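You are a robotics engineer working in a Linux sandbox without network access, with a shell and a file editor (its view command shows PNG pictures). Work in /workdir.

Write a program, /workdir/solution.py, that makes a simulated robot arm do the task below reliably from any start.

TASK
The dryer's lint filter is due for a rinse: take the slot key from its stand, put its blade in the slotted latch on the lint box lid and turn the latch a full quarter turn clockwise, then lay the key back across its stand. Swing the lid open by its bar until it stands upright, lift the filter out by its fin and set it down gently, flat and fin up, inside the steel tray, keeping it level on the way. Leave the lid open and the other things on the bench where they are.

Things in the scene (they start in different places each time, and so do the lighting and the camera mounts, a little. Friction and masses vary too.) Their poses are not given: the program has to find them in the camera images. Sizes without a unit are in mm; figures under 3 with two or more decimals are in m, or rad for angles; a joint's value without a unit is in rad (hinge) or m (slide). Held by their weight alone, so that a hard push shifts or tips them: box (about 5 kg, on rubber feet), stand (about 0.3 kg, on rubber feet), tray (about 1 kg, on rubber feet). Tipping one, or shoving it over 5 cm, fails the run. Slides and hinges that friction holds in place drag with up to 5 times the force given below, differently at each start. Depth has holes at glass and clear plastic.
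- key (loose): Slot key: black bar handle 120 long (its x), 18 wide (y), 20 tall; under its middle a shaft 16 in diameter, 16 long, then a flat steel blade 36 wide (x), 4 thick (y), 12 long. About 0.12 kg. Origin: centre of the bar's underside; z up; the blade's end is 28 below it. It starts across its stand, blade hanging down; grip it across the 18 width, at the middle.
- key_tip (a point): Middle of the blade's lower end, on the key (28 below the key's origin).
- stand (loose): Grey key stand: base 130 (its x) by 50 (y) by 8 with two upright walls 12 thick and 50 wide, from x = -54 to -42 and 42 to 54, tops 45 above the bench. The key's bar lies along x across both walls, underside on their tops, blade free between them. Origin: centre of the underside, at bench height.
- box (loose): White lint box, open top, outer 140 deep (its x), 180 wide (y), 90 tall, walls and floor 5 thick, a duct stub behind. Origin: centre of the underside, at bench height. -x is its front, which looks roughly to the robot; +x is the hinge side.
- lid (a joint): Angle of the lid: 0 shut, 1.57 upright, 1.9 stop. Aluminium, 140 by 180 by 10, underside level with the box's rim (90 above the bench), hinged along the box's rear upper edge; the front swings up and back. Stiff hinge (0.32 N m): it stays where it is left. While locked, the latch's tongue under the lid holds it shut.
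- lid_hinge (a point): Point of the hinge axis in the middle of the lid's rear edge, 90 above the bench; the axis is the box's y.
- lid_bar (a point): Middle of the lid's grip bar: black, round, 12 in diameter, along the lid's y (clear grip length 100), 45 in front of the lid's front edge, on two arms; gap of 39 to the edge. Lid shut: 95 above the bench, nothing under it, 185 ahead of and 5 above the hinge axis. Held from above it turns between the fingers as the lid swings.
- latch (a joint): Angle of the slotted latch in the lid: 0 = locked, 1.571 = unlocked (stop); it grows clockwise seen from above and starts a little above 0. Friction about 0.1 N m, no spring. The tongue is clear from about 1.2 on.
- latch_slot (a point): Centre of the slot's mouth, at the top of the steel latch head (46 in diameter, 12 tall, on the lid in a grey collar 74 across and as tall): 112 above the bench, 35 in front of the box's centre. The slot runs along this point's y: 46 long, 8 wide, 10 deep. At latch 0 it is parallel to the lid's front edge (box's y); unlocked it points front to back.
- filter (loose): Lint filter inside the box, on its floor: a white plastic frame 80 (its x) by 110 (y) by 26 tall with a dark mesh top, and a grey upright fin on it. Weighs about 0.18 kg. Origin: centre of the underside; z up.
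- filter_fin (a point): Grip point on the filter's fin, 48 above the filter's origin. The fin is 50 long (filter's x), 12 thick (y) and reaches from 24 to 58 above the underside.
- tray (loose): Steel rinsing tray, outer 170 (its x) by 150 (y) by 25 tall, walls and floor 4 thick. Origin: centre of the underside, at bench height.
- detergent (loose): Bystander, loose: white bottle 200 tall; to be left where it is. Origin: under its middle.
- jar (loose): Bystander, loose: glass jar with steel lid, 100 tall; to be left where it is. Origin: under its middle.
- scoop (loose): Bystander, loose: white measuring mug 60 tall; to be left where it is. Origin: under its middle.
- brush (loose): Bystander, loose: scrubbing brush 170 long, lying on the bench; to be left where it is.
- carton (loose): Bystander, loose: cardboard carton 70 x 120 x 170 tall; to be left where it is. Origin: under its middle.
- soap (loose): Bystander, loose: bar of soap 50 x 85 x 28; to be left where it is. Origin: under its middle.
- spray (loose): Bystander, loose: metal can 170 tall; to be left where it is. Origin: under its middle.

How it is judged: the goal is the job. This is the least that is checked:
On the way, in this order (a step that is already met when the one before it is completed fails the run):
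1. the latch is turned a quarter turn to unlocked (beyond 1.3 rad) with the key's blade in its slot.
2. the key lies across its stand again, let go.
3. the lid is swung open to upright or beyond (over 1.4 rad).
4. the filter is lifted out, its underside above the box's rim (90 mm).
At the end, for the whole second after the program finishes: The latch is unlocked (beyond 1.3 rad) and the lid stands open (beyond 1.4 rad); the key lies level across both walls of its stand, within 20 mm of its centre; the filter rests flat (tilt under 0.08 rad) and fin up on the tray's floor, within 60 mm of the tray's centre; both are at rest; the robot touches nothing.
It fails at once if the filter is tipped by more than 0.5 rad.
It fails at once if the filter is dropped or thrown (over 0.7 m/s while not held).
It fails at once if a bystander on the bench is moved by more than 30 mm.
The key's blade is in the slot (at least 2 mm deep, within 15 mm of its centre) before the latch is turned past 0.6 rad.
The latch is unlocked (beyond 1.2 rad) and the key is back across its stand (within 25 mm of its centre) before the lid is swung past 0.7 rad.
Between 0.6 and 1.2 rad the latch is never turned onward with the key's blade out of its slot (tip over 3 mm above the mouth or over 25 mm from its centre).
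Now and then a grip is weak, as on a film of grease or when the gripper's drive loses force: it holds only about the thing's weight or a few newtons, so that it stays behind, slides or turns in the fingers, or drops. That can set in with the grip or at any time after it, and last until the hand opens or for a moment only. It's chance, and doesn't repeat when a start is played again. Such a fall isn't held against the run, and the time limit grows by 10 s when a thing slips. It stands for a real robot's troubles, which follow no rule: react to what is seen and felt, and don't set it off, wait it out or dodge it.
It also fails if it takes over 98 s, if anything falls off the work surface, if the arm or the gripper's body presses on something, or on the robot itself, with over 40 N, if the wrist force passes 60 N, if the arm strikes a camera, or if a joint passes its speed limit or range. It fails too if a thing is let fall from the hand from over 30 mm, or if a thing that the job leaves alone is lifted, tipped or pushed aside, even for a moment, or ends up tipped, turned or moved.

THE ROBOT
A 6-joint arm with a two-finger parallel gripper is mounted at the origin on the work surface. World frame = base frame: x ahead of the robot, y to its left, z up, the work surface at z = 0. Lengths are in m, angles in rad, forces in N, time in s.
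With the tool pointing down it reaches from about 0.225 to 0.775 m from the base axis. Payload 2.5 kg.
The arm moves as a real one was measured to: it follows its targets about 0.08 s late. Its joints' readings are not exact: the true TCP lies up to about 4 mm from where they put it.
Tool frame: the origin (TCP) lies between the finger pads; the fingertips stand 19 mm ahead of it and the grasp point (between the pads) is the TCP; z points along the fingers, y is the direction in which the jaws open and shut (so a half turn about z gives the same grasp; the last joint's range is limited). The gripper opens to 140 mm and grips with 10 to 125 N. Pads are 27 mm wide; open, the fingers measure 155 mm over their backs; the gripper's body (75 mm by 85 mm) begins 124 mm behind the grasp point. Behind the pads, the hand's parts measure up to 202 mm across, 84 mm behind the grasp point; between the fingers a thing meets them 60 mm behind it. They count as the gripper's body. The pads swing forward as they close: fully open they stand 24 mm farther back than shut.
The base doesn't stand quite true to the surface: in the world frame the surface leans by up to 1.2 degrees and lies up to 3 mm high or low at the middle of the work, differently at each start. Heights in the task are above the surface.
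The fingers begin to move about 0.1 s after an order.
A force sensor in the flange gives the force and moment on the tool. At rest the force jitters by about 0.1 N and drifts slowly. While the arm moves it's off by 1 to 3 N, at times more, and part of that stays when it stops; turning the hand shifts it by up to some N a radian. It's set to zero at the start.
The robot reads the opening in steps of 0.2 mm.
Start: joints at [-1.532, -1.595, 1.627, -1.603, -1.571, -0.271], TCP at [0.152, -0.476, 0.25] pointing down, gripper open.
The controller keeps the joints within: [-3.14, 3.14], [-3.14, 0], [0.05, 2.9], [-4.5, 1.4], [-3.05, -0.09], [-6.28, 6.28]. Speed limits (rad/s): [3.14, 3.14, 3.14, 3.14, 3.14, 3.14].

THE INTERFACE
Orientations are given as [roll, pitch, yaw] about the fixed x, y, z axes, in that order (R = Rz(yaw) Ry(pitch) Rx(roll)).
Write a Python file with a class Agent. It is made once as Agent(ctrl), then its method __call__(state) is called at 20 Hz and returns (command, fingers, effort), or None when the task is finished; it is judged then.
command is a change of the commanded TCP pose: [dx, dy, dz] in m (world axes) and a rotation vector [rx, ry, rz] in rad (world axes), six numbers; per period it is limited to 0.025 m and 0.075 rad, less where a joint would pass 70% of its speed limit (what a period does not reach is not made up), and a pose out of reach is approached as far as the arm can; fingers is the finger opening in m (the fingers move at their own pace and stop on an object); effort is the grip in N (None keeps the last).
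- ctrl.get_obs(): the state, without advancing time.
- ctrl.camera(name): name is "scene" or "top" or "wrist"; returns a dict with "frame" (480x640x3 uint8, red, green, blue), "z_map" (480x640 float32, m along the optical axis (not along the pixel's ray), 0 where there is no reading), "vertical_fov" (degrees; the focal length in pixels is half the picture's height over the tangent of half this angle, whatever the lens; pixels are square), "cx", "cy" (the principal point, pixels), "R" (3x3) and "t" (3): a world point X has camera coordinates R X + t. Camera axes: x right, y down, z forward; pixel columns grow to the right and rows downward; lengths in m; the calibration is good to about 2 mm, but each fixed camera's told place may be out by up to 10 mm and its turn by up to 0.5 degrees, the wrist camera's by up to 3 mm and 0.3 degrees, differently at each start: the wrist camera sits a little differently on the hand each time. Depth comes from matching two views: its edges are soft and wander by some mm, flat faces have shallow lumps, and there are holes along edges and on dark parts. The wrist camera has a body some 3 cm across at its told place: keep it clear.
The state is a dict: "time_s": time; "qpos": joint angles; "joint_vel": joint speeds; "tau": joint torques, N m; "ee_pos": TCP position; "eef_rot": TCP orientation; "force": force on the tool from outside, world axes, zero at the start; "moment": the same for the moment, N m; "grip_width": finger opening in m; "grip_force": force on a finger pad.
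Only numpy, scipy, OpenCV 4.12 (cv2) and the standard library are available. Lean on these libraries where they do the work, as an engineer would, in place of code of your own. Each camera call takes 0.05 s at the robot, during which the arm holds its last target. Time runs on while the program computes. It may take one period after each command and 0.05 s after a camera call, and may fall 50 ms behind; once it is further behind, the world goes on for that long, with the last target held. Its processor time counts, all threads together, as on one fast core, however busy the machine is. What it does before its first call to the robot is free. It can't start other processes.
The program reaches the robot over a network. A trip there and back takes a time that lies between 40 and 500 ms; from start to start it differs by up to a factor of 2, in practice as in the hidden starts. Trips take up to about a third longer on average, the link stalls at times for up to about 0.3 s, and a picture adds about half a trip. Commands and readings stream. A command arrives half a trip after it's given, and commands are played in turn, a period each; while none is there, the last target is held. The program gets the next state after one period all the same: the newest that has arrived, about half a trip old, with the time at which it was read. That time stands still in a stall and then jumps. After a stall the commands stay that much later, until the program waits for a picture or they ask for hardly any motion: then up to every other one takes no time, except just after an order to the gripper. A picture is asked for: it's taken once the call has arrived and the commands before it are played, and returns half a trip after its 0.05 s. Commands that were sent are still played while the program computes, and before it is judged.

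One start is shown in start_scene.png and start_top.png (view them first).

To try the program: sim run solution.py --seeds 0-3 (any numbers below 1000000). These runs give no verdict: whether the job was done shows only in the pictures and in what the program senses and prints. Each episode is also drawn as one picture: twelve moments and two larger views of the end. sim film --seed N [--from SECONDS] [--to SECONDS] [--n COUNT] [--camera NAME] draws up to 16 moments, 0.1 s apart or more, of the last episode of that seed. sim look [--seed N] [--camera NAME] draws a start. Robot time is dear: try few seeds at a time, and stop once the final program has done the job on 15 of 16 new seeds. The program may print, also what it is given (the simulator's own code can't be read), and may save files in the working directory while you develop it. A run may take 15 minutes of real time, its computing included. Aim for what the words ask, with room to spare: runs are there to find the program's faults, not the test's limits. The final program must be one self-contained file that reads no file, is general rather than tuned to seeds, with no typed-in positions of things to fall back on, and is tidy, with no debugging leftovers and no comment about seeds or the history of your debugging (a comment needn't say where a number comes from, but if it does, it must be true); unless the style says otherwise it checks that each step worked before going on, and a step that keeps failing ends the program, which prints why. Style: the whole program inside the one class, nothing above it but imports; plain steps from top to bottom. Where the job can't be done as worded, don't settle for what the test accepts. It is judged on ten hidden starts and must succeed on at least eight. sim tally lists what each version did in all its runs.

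View /workdir/start_scene.png

View /workdir/start_top.png

```bash
cd /workdir; ls -la; sim --help; sim run --help; sim film --help; sim look --help; nproc; python3 -V
```

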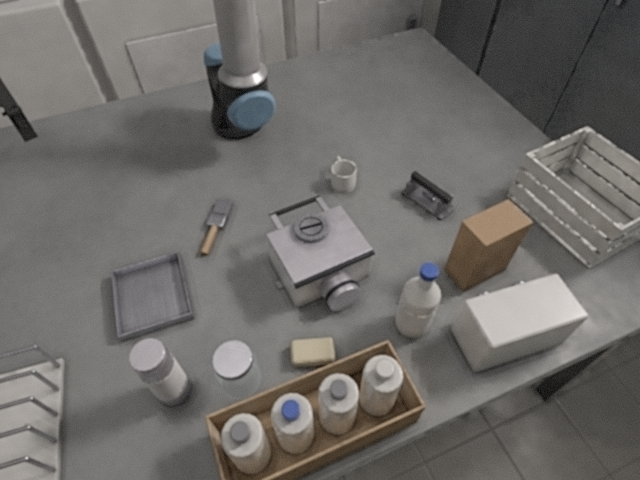

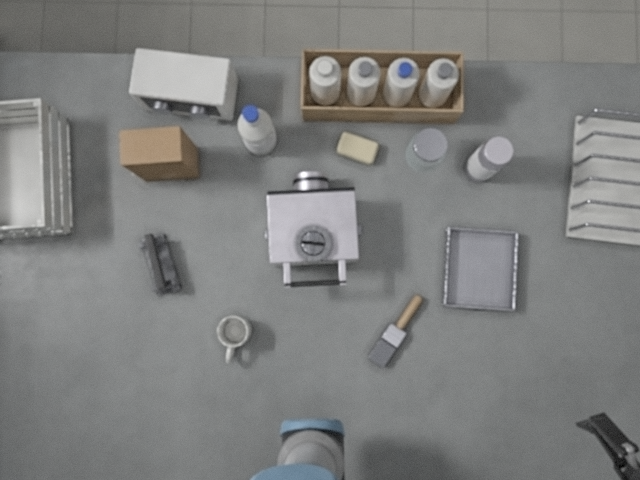

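```text
total 804
drwxr-xr-x  3 agent agent   4096 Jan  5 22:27 .
drwxr-xr-x 23 root  root    4096 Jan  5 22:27 ..
drwxr-xr-x  2 agent agent   4096 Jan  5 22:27 pics
-rw-r--r--  1 agent agent 418641 Jan  1  1970 start_scene.png
-rw-r--r--  1 agent agent 385544 Jan  1  1970 start_top.png
usage: sim [-h] {run,look,film,tally} ...

positional arguments:
  {run,look,film,tally}

options:
  -h, --help            show this help message and exit
usage: sim run [-h] [--seeds SEEDS] [--film] program

positional arguments:
  program

options:
  -h, --help     show this help message and exit
  --seeds SEEDS
  --film
usage: sim film [-h] [--seed SEED] [--from START] [--to STOP] [--n N]
                [--camera CAMERA]

options:
  -h, --help       show this help message and exit
  --seed SEED
  --from START
  --to STOP
  --n N
  --camera CAMERA
usage: sim look [-h] [--seed SEED] [--camera CAMERA]

options:
  -h, --help       show this help message and exit
  --seed SEED
  --camera CAMERA
4
Python 3.13.15
```

```bash
cd /workdir; for s in 1 2 3 4 5 6; do sim look --seed $s --camera top; done; sim look --seed 1 --camera wrist; ls pics; python3 -c "import cv2,scipy,numpy;print(cv2.__version__,scipy.__version__,numpy.__version__)"; python3 -c "import matplotlib"
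```

```text
picture: /workdir/pics/look_1.png
picture: /workdir/pics/look_2.png
picture: /workdir/pics/look_3.png
picture: /workdir/pics/look_4.png
picture: /workdir/pics/look_5.png
picture: /workdir/pics/look_6.png
picture: /workdir/pics/look_7.png
look_1.png
look_2.png
look_3.png
look_4.png
look_5.png
look_6.png
look_7.png
4.12.0 1.16.1 2.3.5
Traceback (most recent call last):
  File "<string>", line 1, in <module>
    import matplotlib
ModuleNotFoundError: No module named 'matplotlib'
```

```bash
cd /workdir; python3 -c "
import cv2,numpy as np
I=[cv2.imread(f'pics/look_{i}.png') for i in range(1,7)]
print(I[0].shape)
cv2.imwrite('m.png',np.vstack([np.hstack(I[:3]),np.hstack(I[3:])]))"
```

View /workdir/m.png

View /workdir/pics/look_7.png

```text
(480, 640, 3)
```

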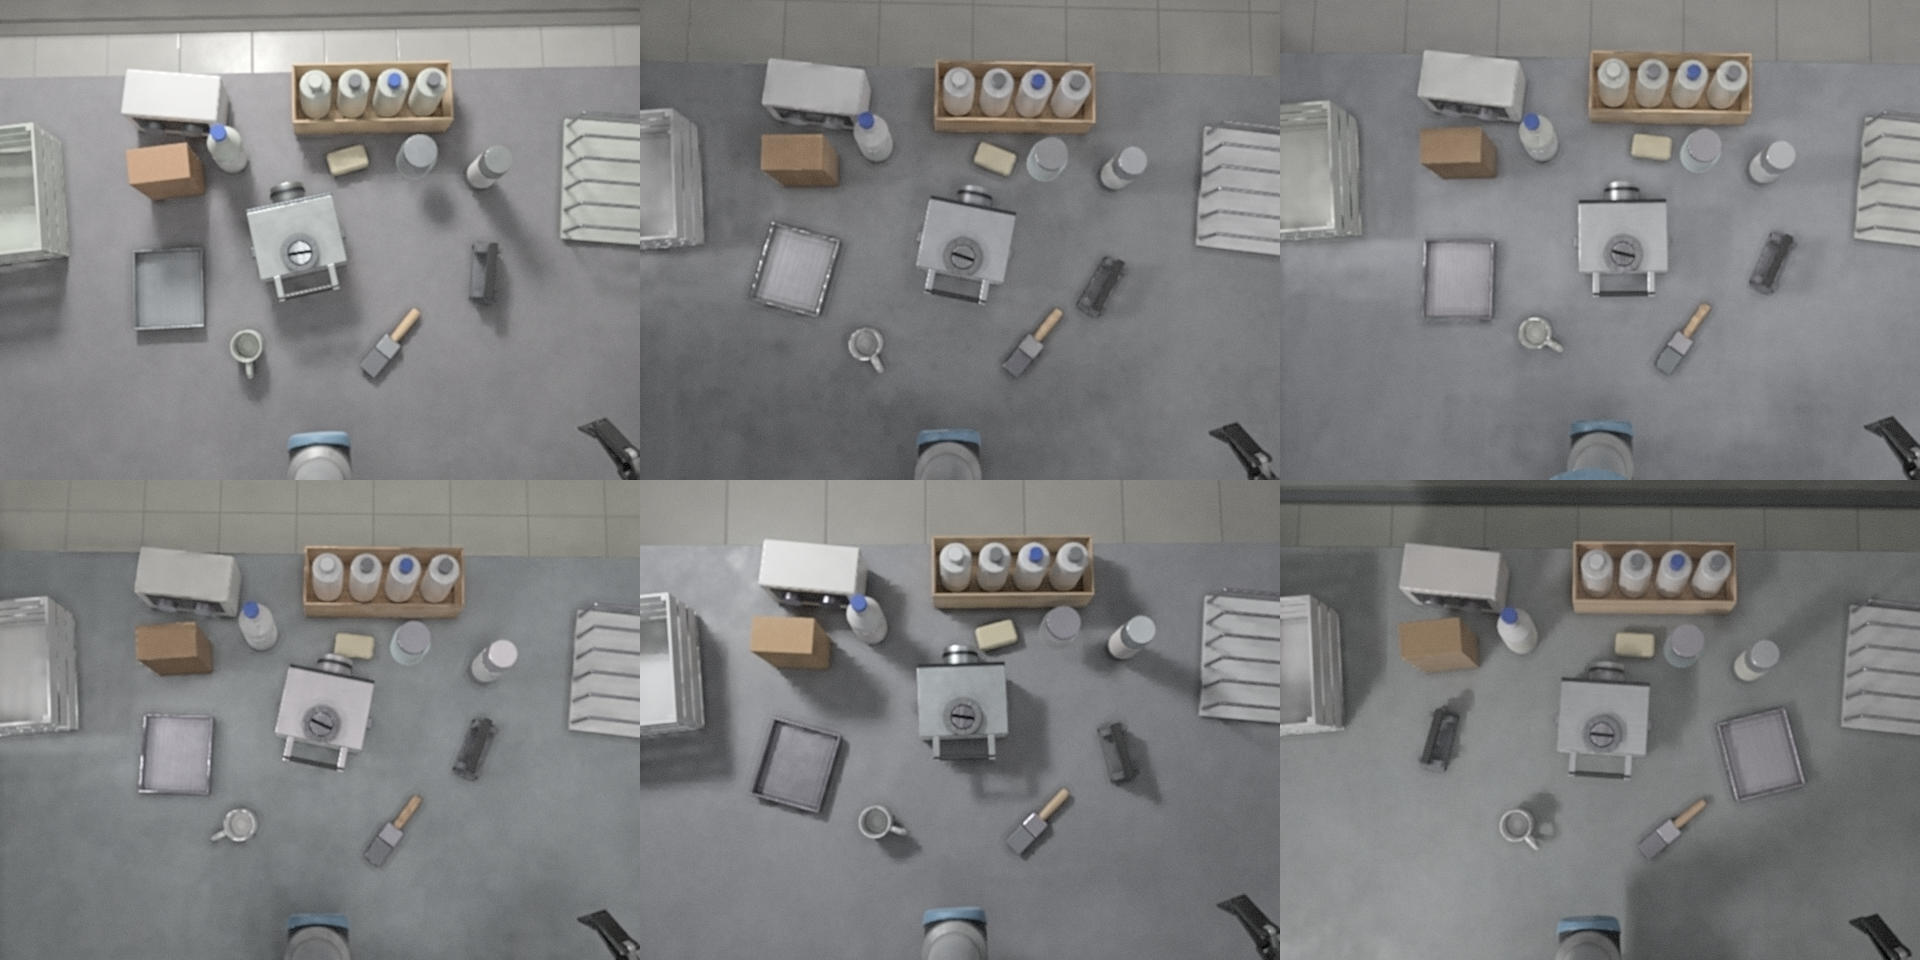

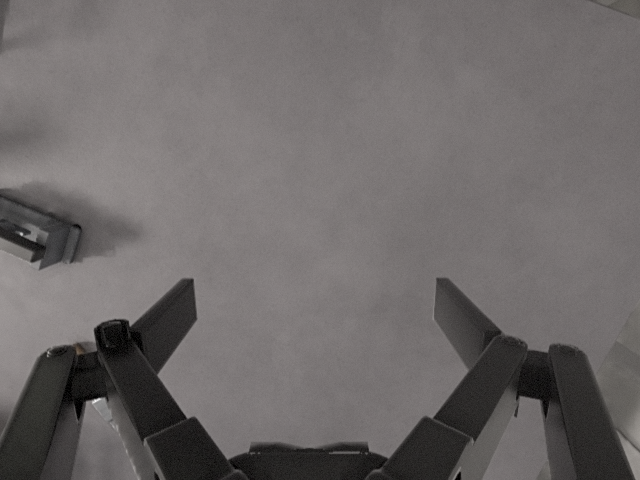

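```bash
cd /workdir; mkdir -p data; cat > grab.py <<'E'
import numpy as np, pickle, time, glob
class Agent:
    def __init__(s,c): s.c=c
    def __call__(s,st):
        d={'st':st}
        for n in ('top','scene','wrist'):
            d[n]=s.c.camera(n); print(n,s.c.get_obs()['time_s'])
        k=len(glob.glob('/workdir/data/g*.pkl'))
        pickle.dump(d,open('/workdir/data/g_%d.pkl'%int(abs(d['top']['t'][0])*1e6),'wb'))
        print(st); print({n:{k:v for k,v in d[n].items() if k not in('frame','z_map')} for n in ('top','scene','wrist')})
        return None
E
sim run grab.py --seeds 0-3; ls data
```

```text
seed 0: ran (1.77 s)
  peaks (forces smoothed over 0.04 s; joint_speed as a share of its limit): {'wrist_N': 0.04, 'joint_speed': 0.0}
  printed:
    top 0.1
    scene 0.25
    wrist 0.4417
    {'time_s': 0.0, 'qpos': array([-1.532304, -1.5945  ,  1.6272  , -1.6035  , -1.5708  , -0.271308]), 'joint_vel': array([ 1.25982545e-03, -5.91504280e-04, -2.35348775e-03, -8.09708009e-04,
           -1.86332749e-03, -7.26601689e-05]), 'tau': array([-1.31506262e-01, -2.21014551e+01, -2.37315774e+01, -2.72072493e+00,
            3.17775119e-03,  2.12071898e-02]), 'ee_pos': array([ 0.15243744, -0.47620503,  0.25019886]), 'eef_rot': array([ 3.14158813e+00, -2.55445470e-06, -1.26099600e+00]), 'force': array([0., 0., 0.]), 'moment': array([-4.76335004e-05, -6.70218568e-04,  4.05422182e-04]), 'grip_force': 0.0, 'grip_width': 0.14007}
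    {'top': {'vertical_fov': 42.333945463680244, 'cx': 321.78567637583683, 'cy': 238.1807761248766, 'R': array([[-0.01018524, -0.99990068, -0.00974085],
           [-0.9938394 ,  0.01119766, -0.11026266],
           [ 0.11036078,  0.00855778, -0.99385475]]), 't': array([-0.00701441,  0.58588484,  1.2811083 ])}, 'scene': {'vertical_fov': 56.8052077104202, 'cx': 317.884855225895, 'cy': 242.00502125923316, 'R': array([[ 0.37922248,  0.92517773,  0.01537795],
           [ 0.74548803, -0.29564004, -0.59736468],
           [-0.54812216,  0.23799819, -0.80182227]]), 't': array([-0.2155646 , -0.36392553,  1.31487739])}, 'wrist': {'vertical_fov': 66.80260517443986, 'cx': 319.5139135106965, 'cy': 243.15823086078842, 'R': array([[-9.52586483e-01, -3.04266706e-01, -8.73781454e-04],
           [-2.94888215e-01,  9.22509503e-01,  2.49032444e-01],
           [-7.49662098e-02,  2.37482608e-01, -9.68494749e-01]]), 't': array([-2.13238793e-04,  4.51920411e-01,  5.84869200e-01])}}
seed 1: ran (1.73 s)
  peaks (forces smoothed over 0.04 s; joint_speed as a share of its limit): {'wrist_N': 0.03, 'joint_speed': 0.0}
  printed:
    top 0.1083
    scene 0.2583
    wrist 0.4083
    {'time_s': 0.0, 'qpos': array([-1.532304, -1.5945  ,  1.6272  , -1.6035  , -1.5708  , -0.271296]), 'joint_vel': array([-0.0004526 ,  0.00034317, -0.00143364, -0.00045904,  0.00234607,
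            0.00185927]), 'tau': array([  0.4484214 , -22.66783449, -23.67581393,  -2.69091059,
             0.09377849,   0.04941489]), 'ee_pos': array([ 0.15243744, -0.47620503,  0.25019886]), 'eef_rot': array([ 3.14158813e+00, -2.55450898e-06, -1.26100800e+00]), 'force': array([0., 0., 0.]), 'moment': array([0.00776821, 0.00517851, 0.00292715]), 'grip_force': 0.0, 'grip_width': 0.14007}
    {'top': {'vertical_fov': 42.333945463680244, 'cx': 321.78567637583683, 'cy': 238.1807761248766, 'R': array([[-0.0200099 , -0.99978882, -0.00468226],
           [-0.99447976,  0.02038568, -0.1029293 ],
           [ 0.10300301,  0.00259681, -0.99467765]]), 't': array([0.01907829, 0.57732795, 1.30271742])}, 'scene': {'vertical_fov': 56.8052077104202, 'cx': 317.884855225895, 'cy': 242.00502125923316, 'R': array([[ 4.19165462e-01,  9.07909594e-01,  6.96647533e-04],
           [ 7.05263163e-01, -3.25123861e-01, -6.29998687e-01],
           [-5.71755356e-01,  2.64565010e-01, -7.76595885e-01]]), 't': array([-0.24808937, -0.34728997,  1.29810881])}, 'wrist': {'vertical_fov': 66.80260517443986, 'cx': 319.5139135106965, 'cy': 243.15823086078842, 'R': array([[-9.52586448e-01, -3.04266816e-01, -8.73858020e-04],
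           [-2.94888332e-01,  9.22509437e-01,  2.49032550e-01],
           [-7.49661989e-02,  2.37482723e-01, -9.68494721e-01]]), 't': array([-2.09755090e-04,  4.51920732e-01,  5.84869143e-01])}}
seed 2: ran (1.72 s)
  peaks (forces smoothed over 0.04 s; joint_speed as a share of its limit): {'wrist_N': 0.02, 'joint_speed': 0.0}
  printed:
    top 0.1167
    scene 0.2583
    wrist 0.4
    {'time_s': 0.0, 'qpos': array([-1.532292, -1.5945  ,  1.6272  , -1.6035  , -1.5708  , -0.271296]), 'joint_vel': array([-0.00087332, -0.00096753,  0.00107049,  0.00103827,  0.00055212,
           -0.0019319 ]), 'tau': array([-2.64267743e-01, -2.21049708e+01, -2.37395435e+01, -2.72667378e+00,
            4.55492545e-04, -3.81315562e-02]), 'ee_pos': array([ 0.15244315, -0.4762032 ,  0.25019886]), 'eef_rot': array([ 3.14158813e+00, -2.55450898e-06, -1.26099600e+00]), 'force': array([0., 0., 0.]), 'moment': array([-0.00011925,  0.00112855,  0.00085103]), 'grip_force': 0.0, 'grip_width': 0.14007}
    {'top': {'vertical_fov': 42.333945463680244, 'cx': 321.78567637583683, 'cy': 238.1807761248766, 'R': array([[ 0.01383887, -0.99985905,  0.00950632],
           [-0.99257491, -0.01488582, -0.12072061],
           [ 0.12084511, -0.0077651 , -0.992641  ]]), 't': array([-0.02029568,  0.58926038,  1.30016995])}, 'scene': {'vertical_fov': 56.8052077104202, 'cx': 317.884855225895, 'cy': 242.00502125923316, 'R': array([[ 0.36440935,  0.93122818,  0.00446198],
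           [ 0.74831206, -0.28997173, -0.59661165],
           [-0.55428773,  0.22074981, -0.80251768]]), 't': array([-0.20131246, -0.38720126,  1.30886364])}, 'wrist': {'vertical_fov': 66.80260517443986, 'cx': 319.5139135106965, 'cy': 243.15823086078842, 'R': array([[-9.52586459e-01, -3.04266781e-01, -8.73880271e-04],
           [-2.94888295e-01,  9.22509419e-01,  2.49032660e-01],
           [-7.49662030e-02,  2.37482837e-01, -9.68494693e-01]]), 't': array([-2.06899582e-04,  4.51918976e-01,  5.84869244e-01])}}
seed 3: ran (1.7 s)
  peaks (forces smoothed over 0.04 s; joint_speed as a share of its limit): {'wrist_N': 0.03, 'joint_speed': 0.0}
  printed:
    top 0.1083
    scene 0.2417
    wrist 0.375
    {'time_s': 0.0, 'qpos': array([-1.532292, -1.5945  ,  1.6272  , -1.6035  , -1.570788, -0.271296]), 'joint_vel': array([-0.0016436 ,  0.00108355,  0.00050634,  0.0013743 , -0.00056769,
           -0.00109059]), 'tau': array([-5.28992158e-01, -2.25573055e+01, -2.37267284e+01, -2.65030593e+00,
           -5.13135011e-03, -7.60858253e-03]), 'ee_pos': array([ 0.15244705, -0.47620305,  0.25019886]), 'eef_rot': array([-3.14158562e+00, -5.77027209e-06, -1.26099600e+00]), 'force': array([0., 0., 0.]), 'moment': array([-0.00611548,  0.00095785,  0.00466199]), 'grip_force': 0.0, 'grip_width': 0.14007}
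    {'top': {'vertical_fov': 42.333945463680244, 'cx': 321.78567637583683, 'cy': 238.1807761248766, 'R': array([[ 0.02363969, -0.99967108, -0.00994459],
           [-0.99393169, -0.02243271, -0.10768741],
           [ 0.1074289 ,  0.01242994, -0.99413507]]), 't': array([-0.00328736,  0.56192706,  1.3050235 ])}, 'scene': {'vertical_fov': 56.8052077104202, 'cx': 317.884855225895, 'cy': 242.00502125923316, 'R': array([[ 0.37771204,  0.92589368,  0.00738293],
           [ 0.75410145, -0.30298426, -0.58269335],
           [-0.53727518,  0.22565778, -0.81265857]]), 't': array([-0.2071799 , -0.39458682,  1.30248382])}, 'wrist': {'vertical_fov': 66.80260517443986, 'cx': 319.5139135106965, 'cy': 243.15823086078842, 'R': array([[-9.52586547e-01, -3.04266505e-01, -8.73818913e-04],
           [-2.94888016e-01,  9.22509521e-01,  2.49032612e-01],
           [-7.49661762e-02,  2.37482795e-01, -9.68494706e-01]]), 't': array([-2.11460535e-04,  4.51920817e-01,  5.84869260e-01])}}
4 run
g_19078.pkl
g_20295.pkl
g_3287.pkl
g_7014.pkl
```

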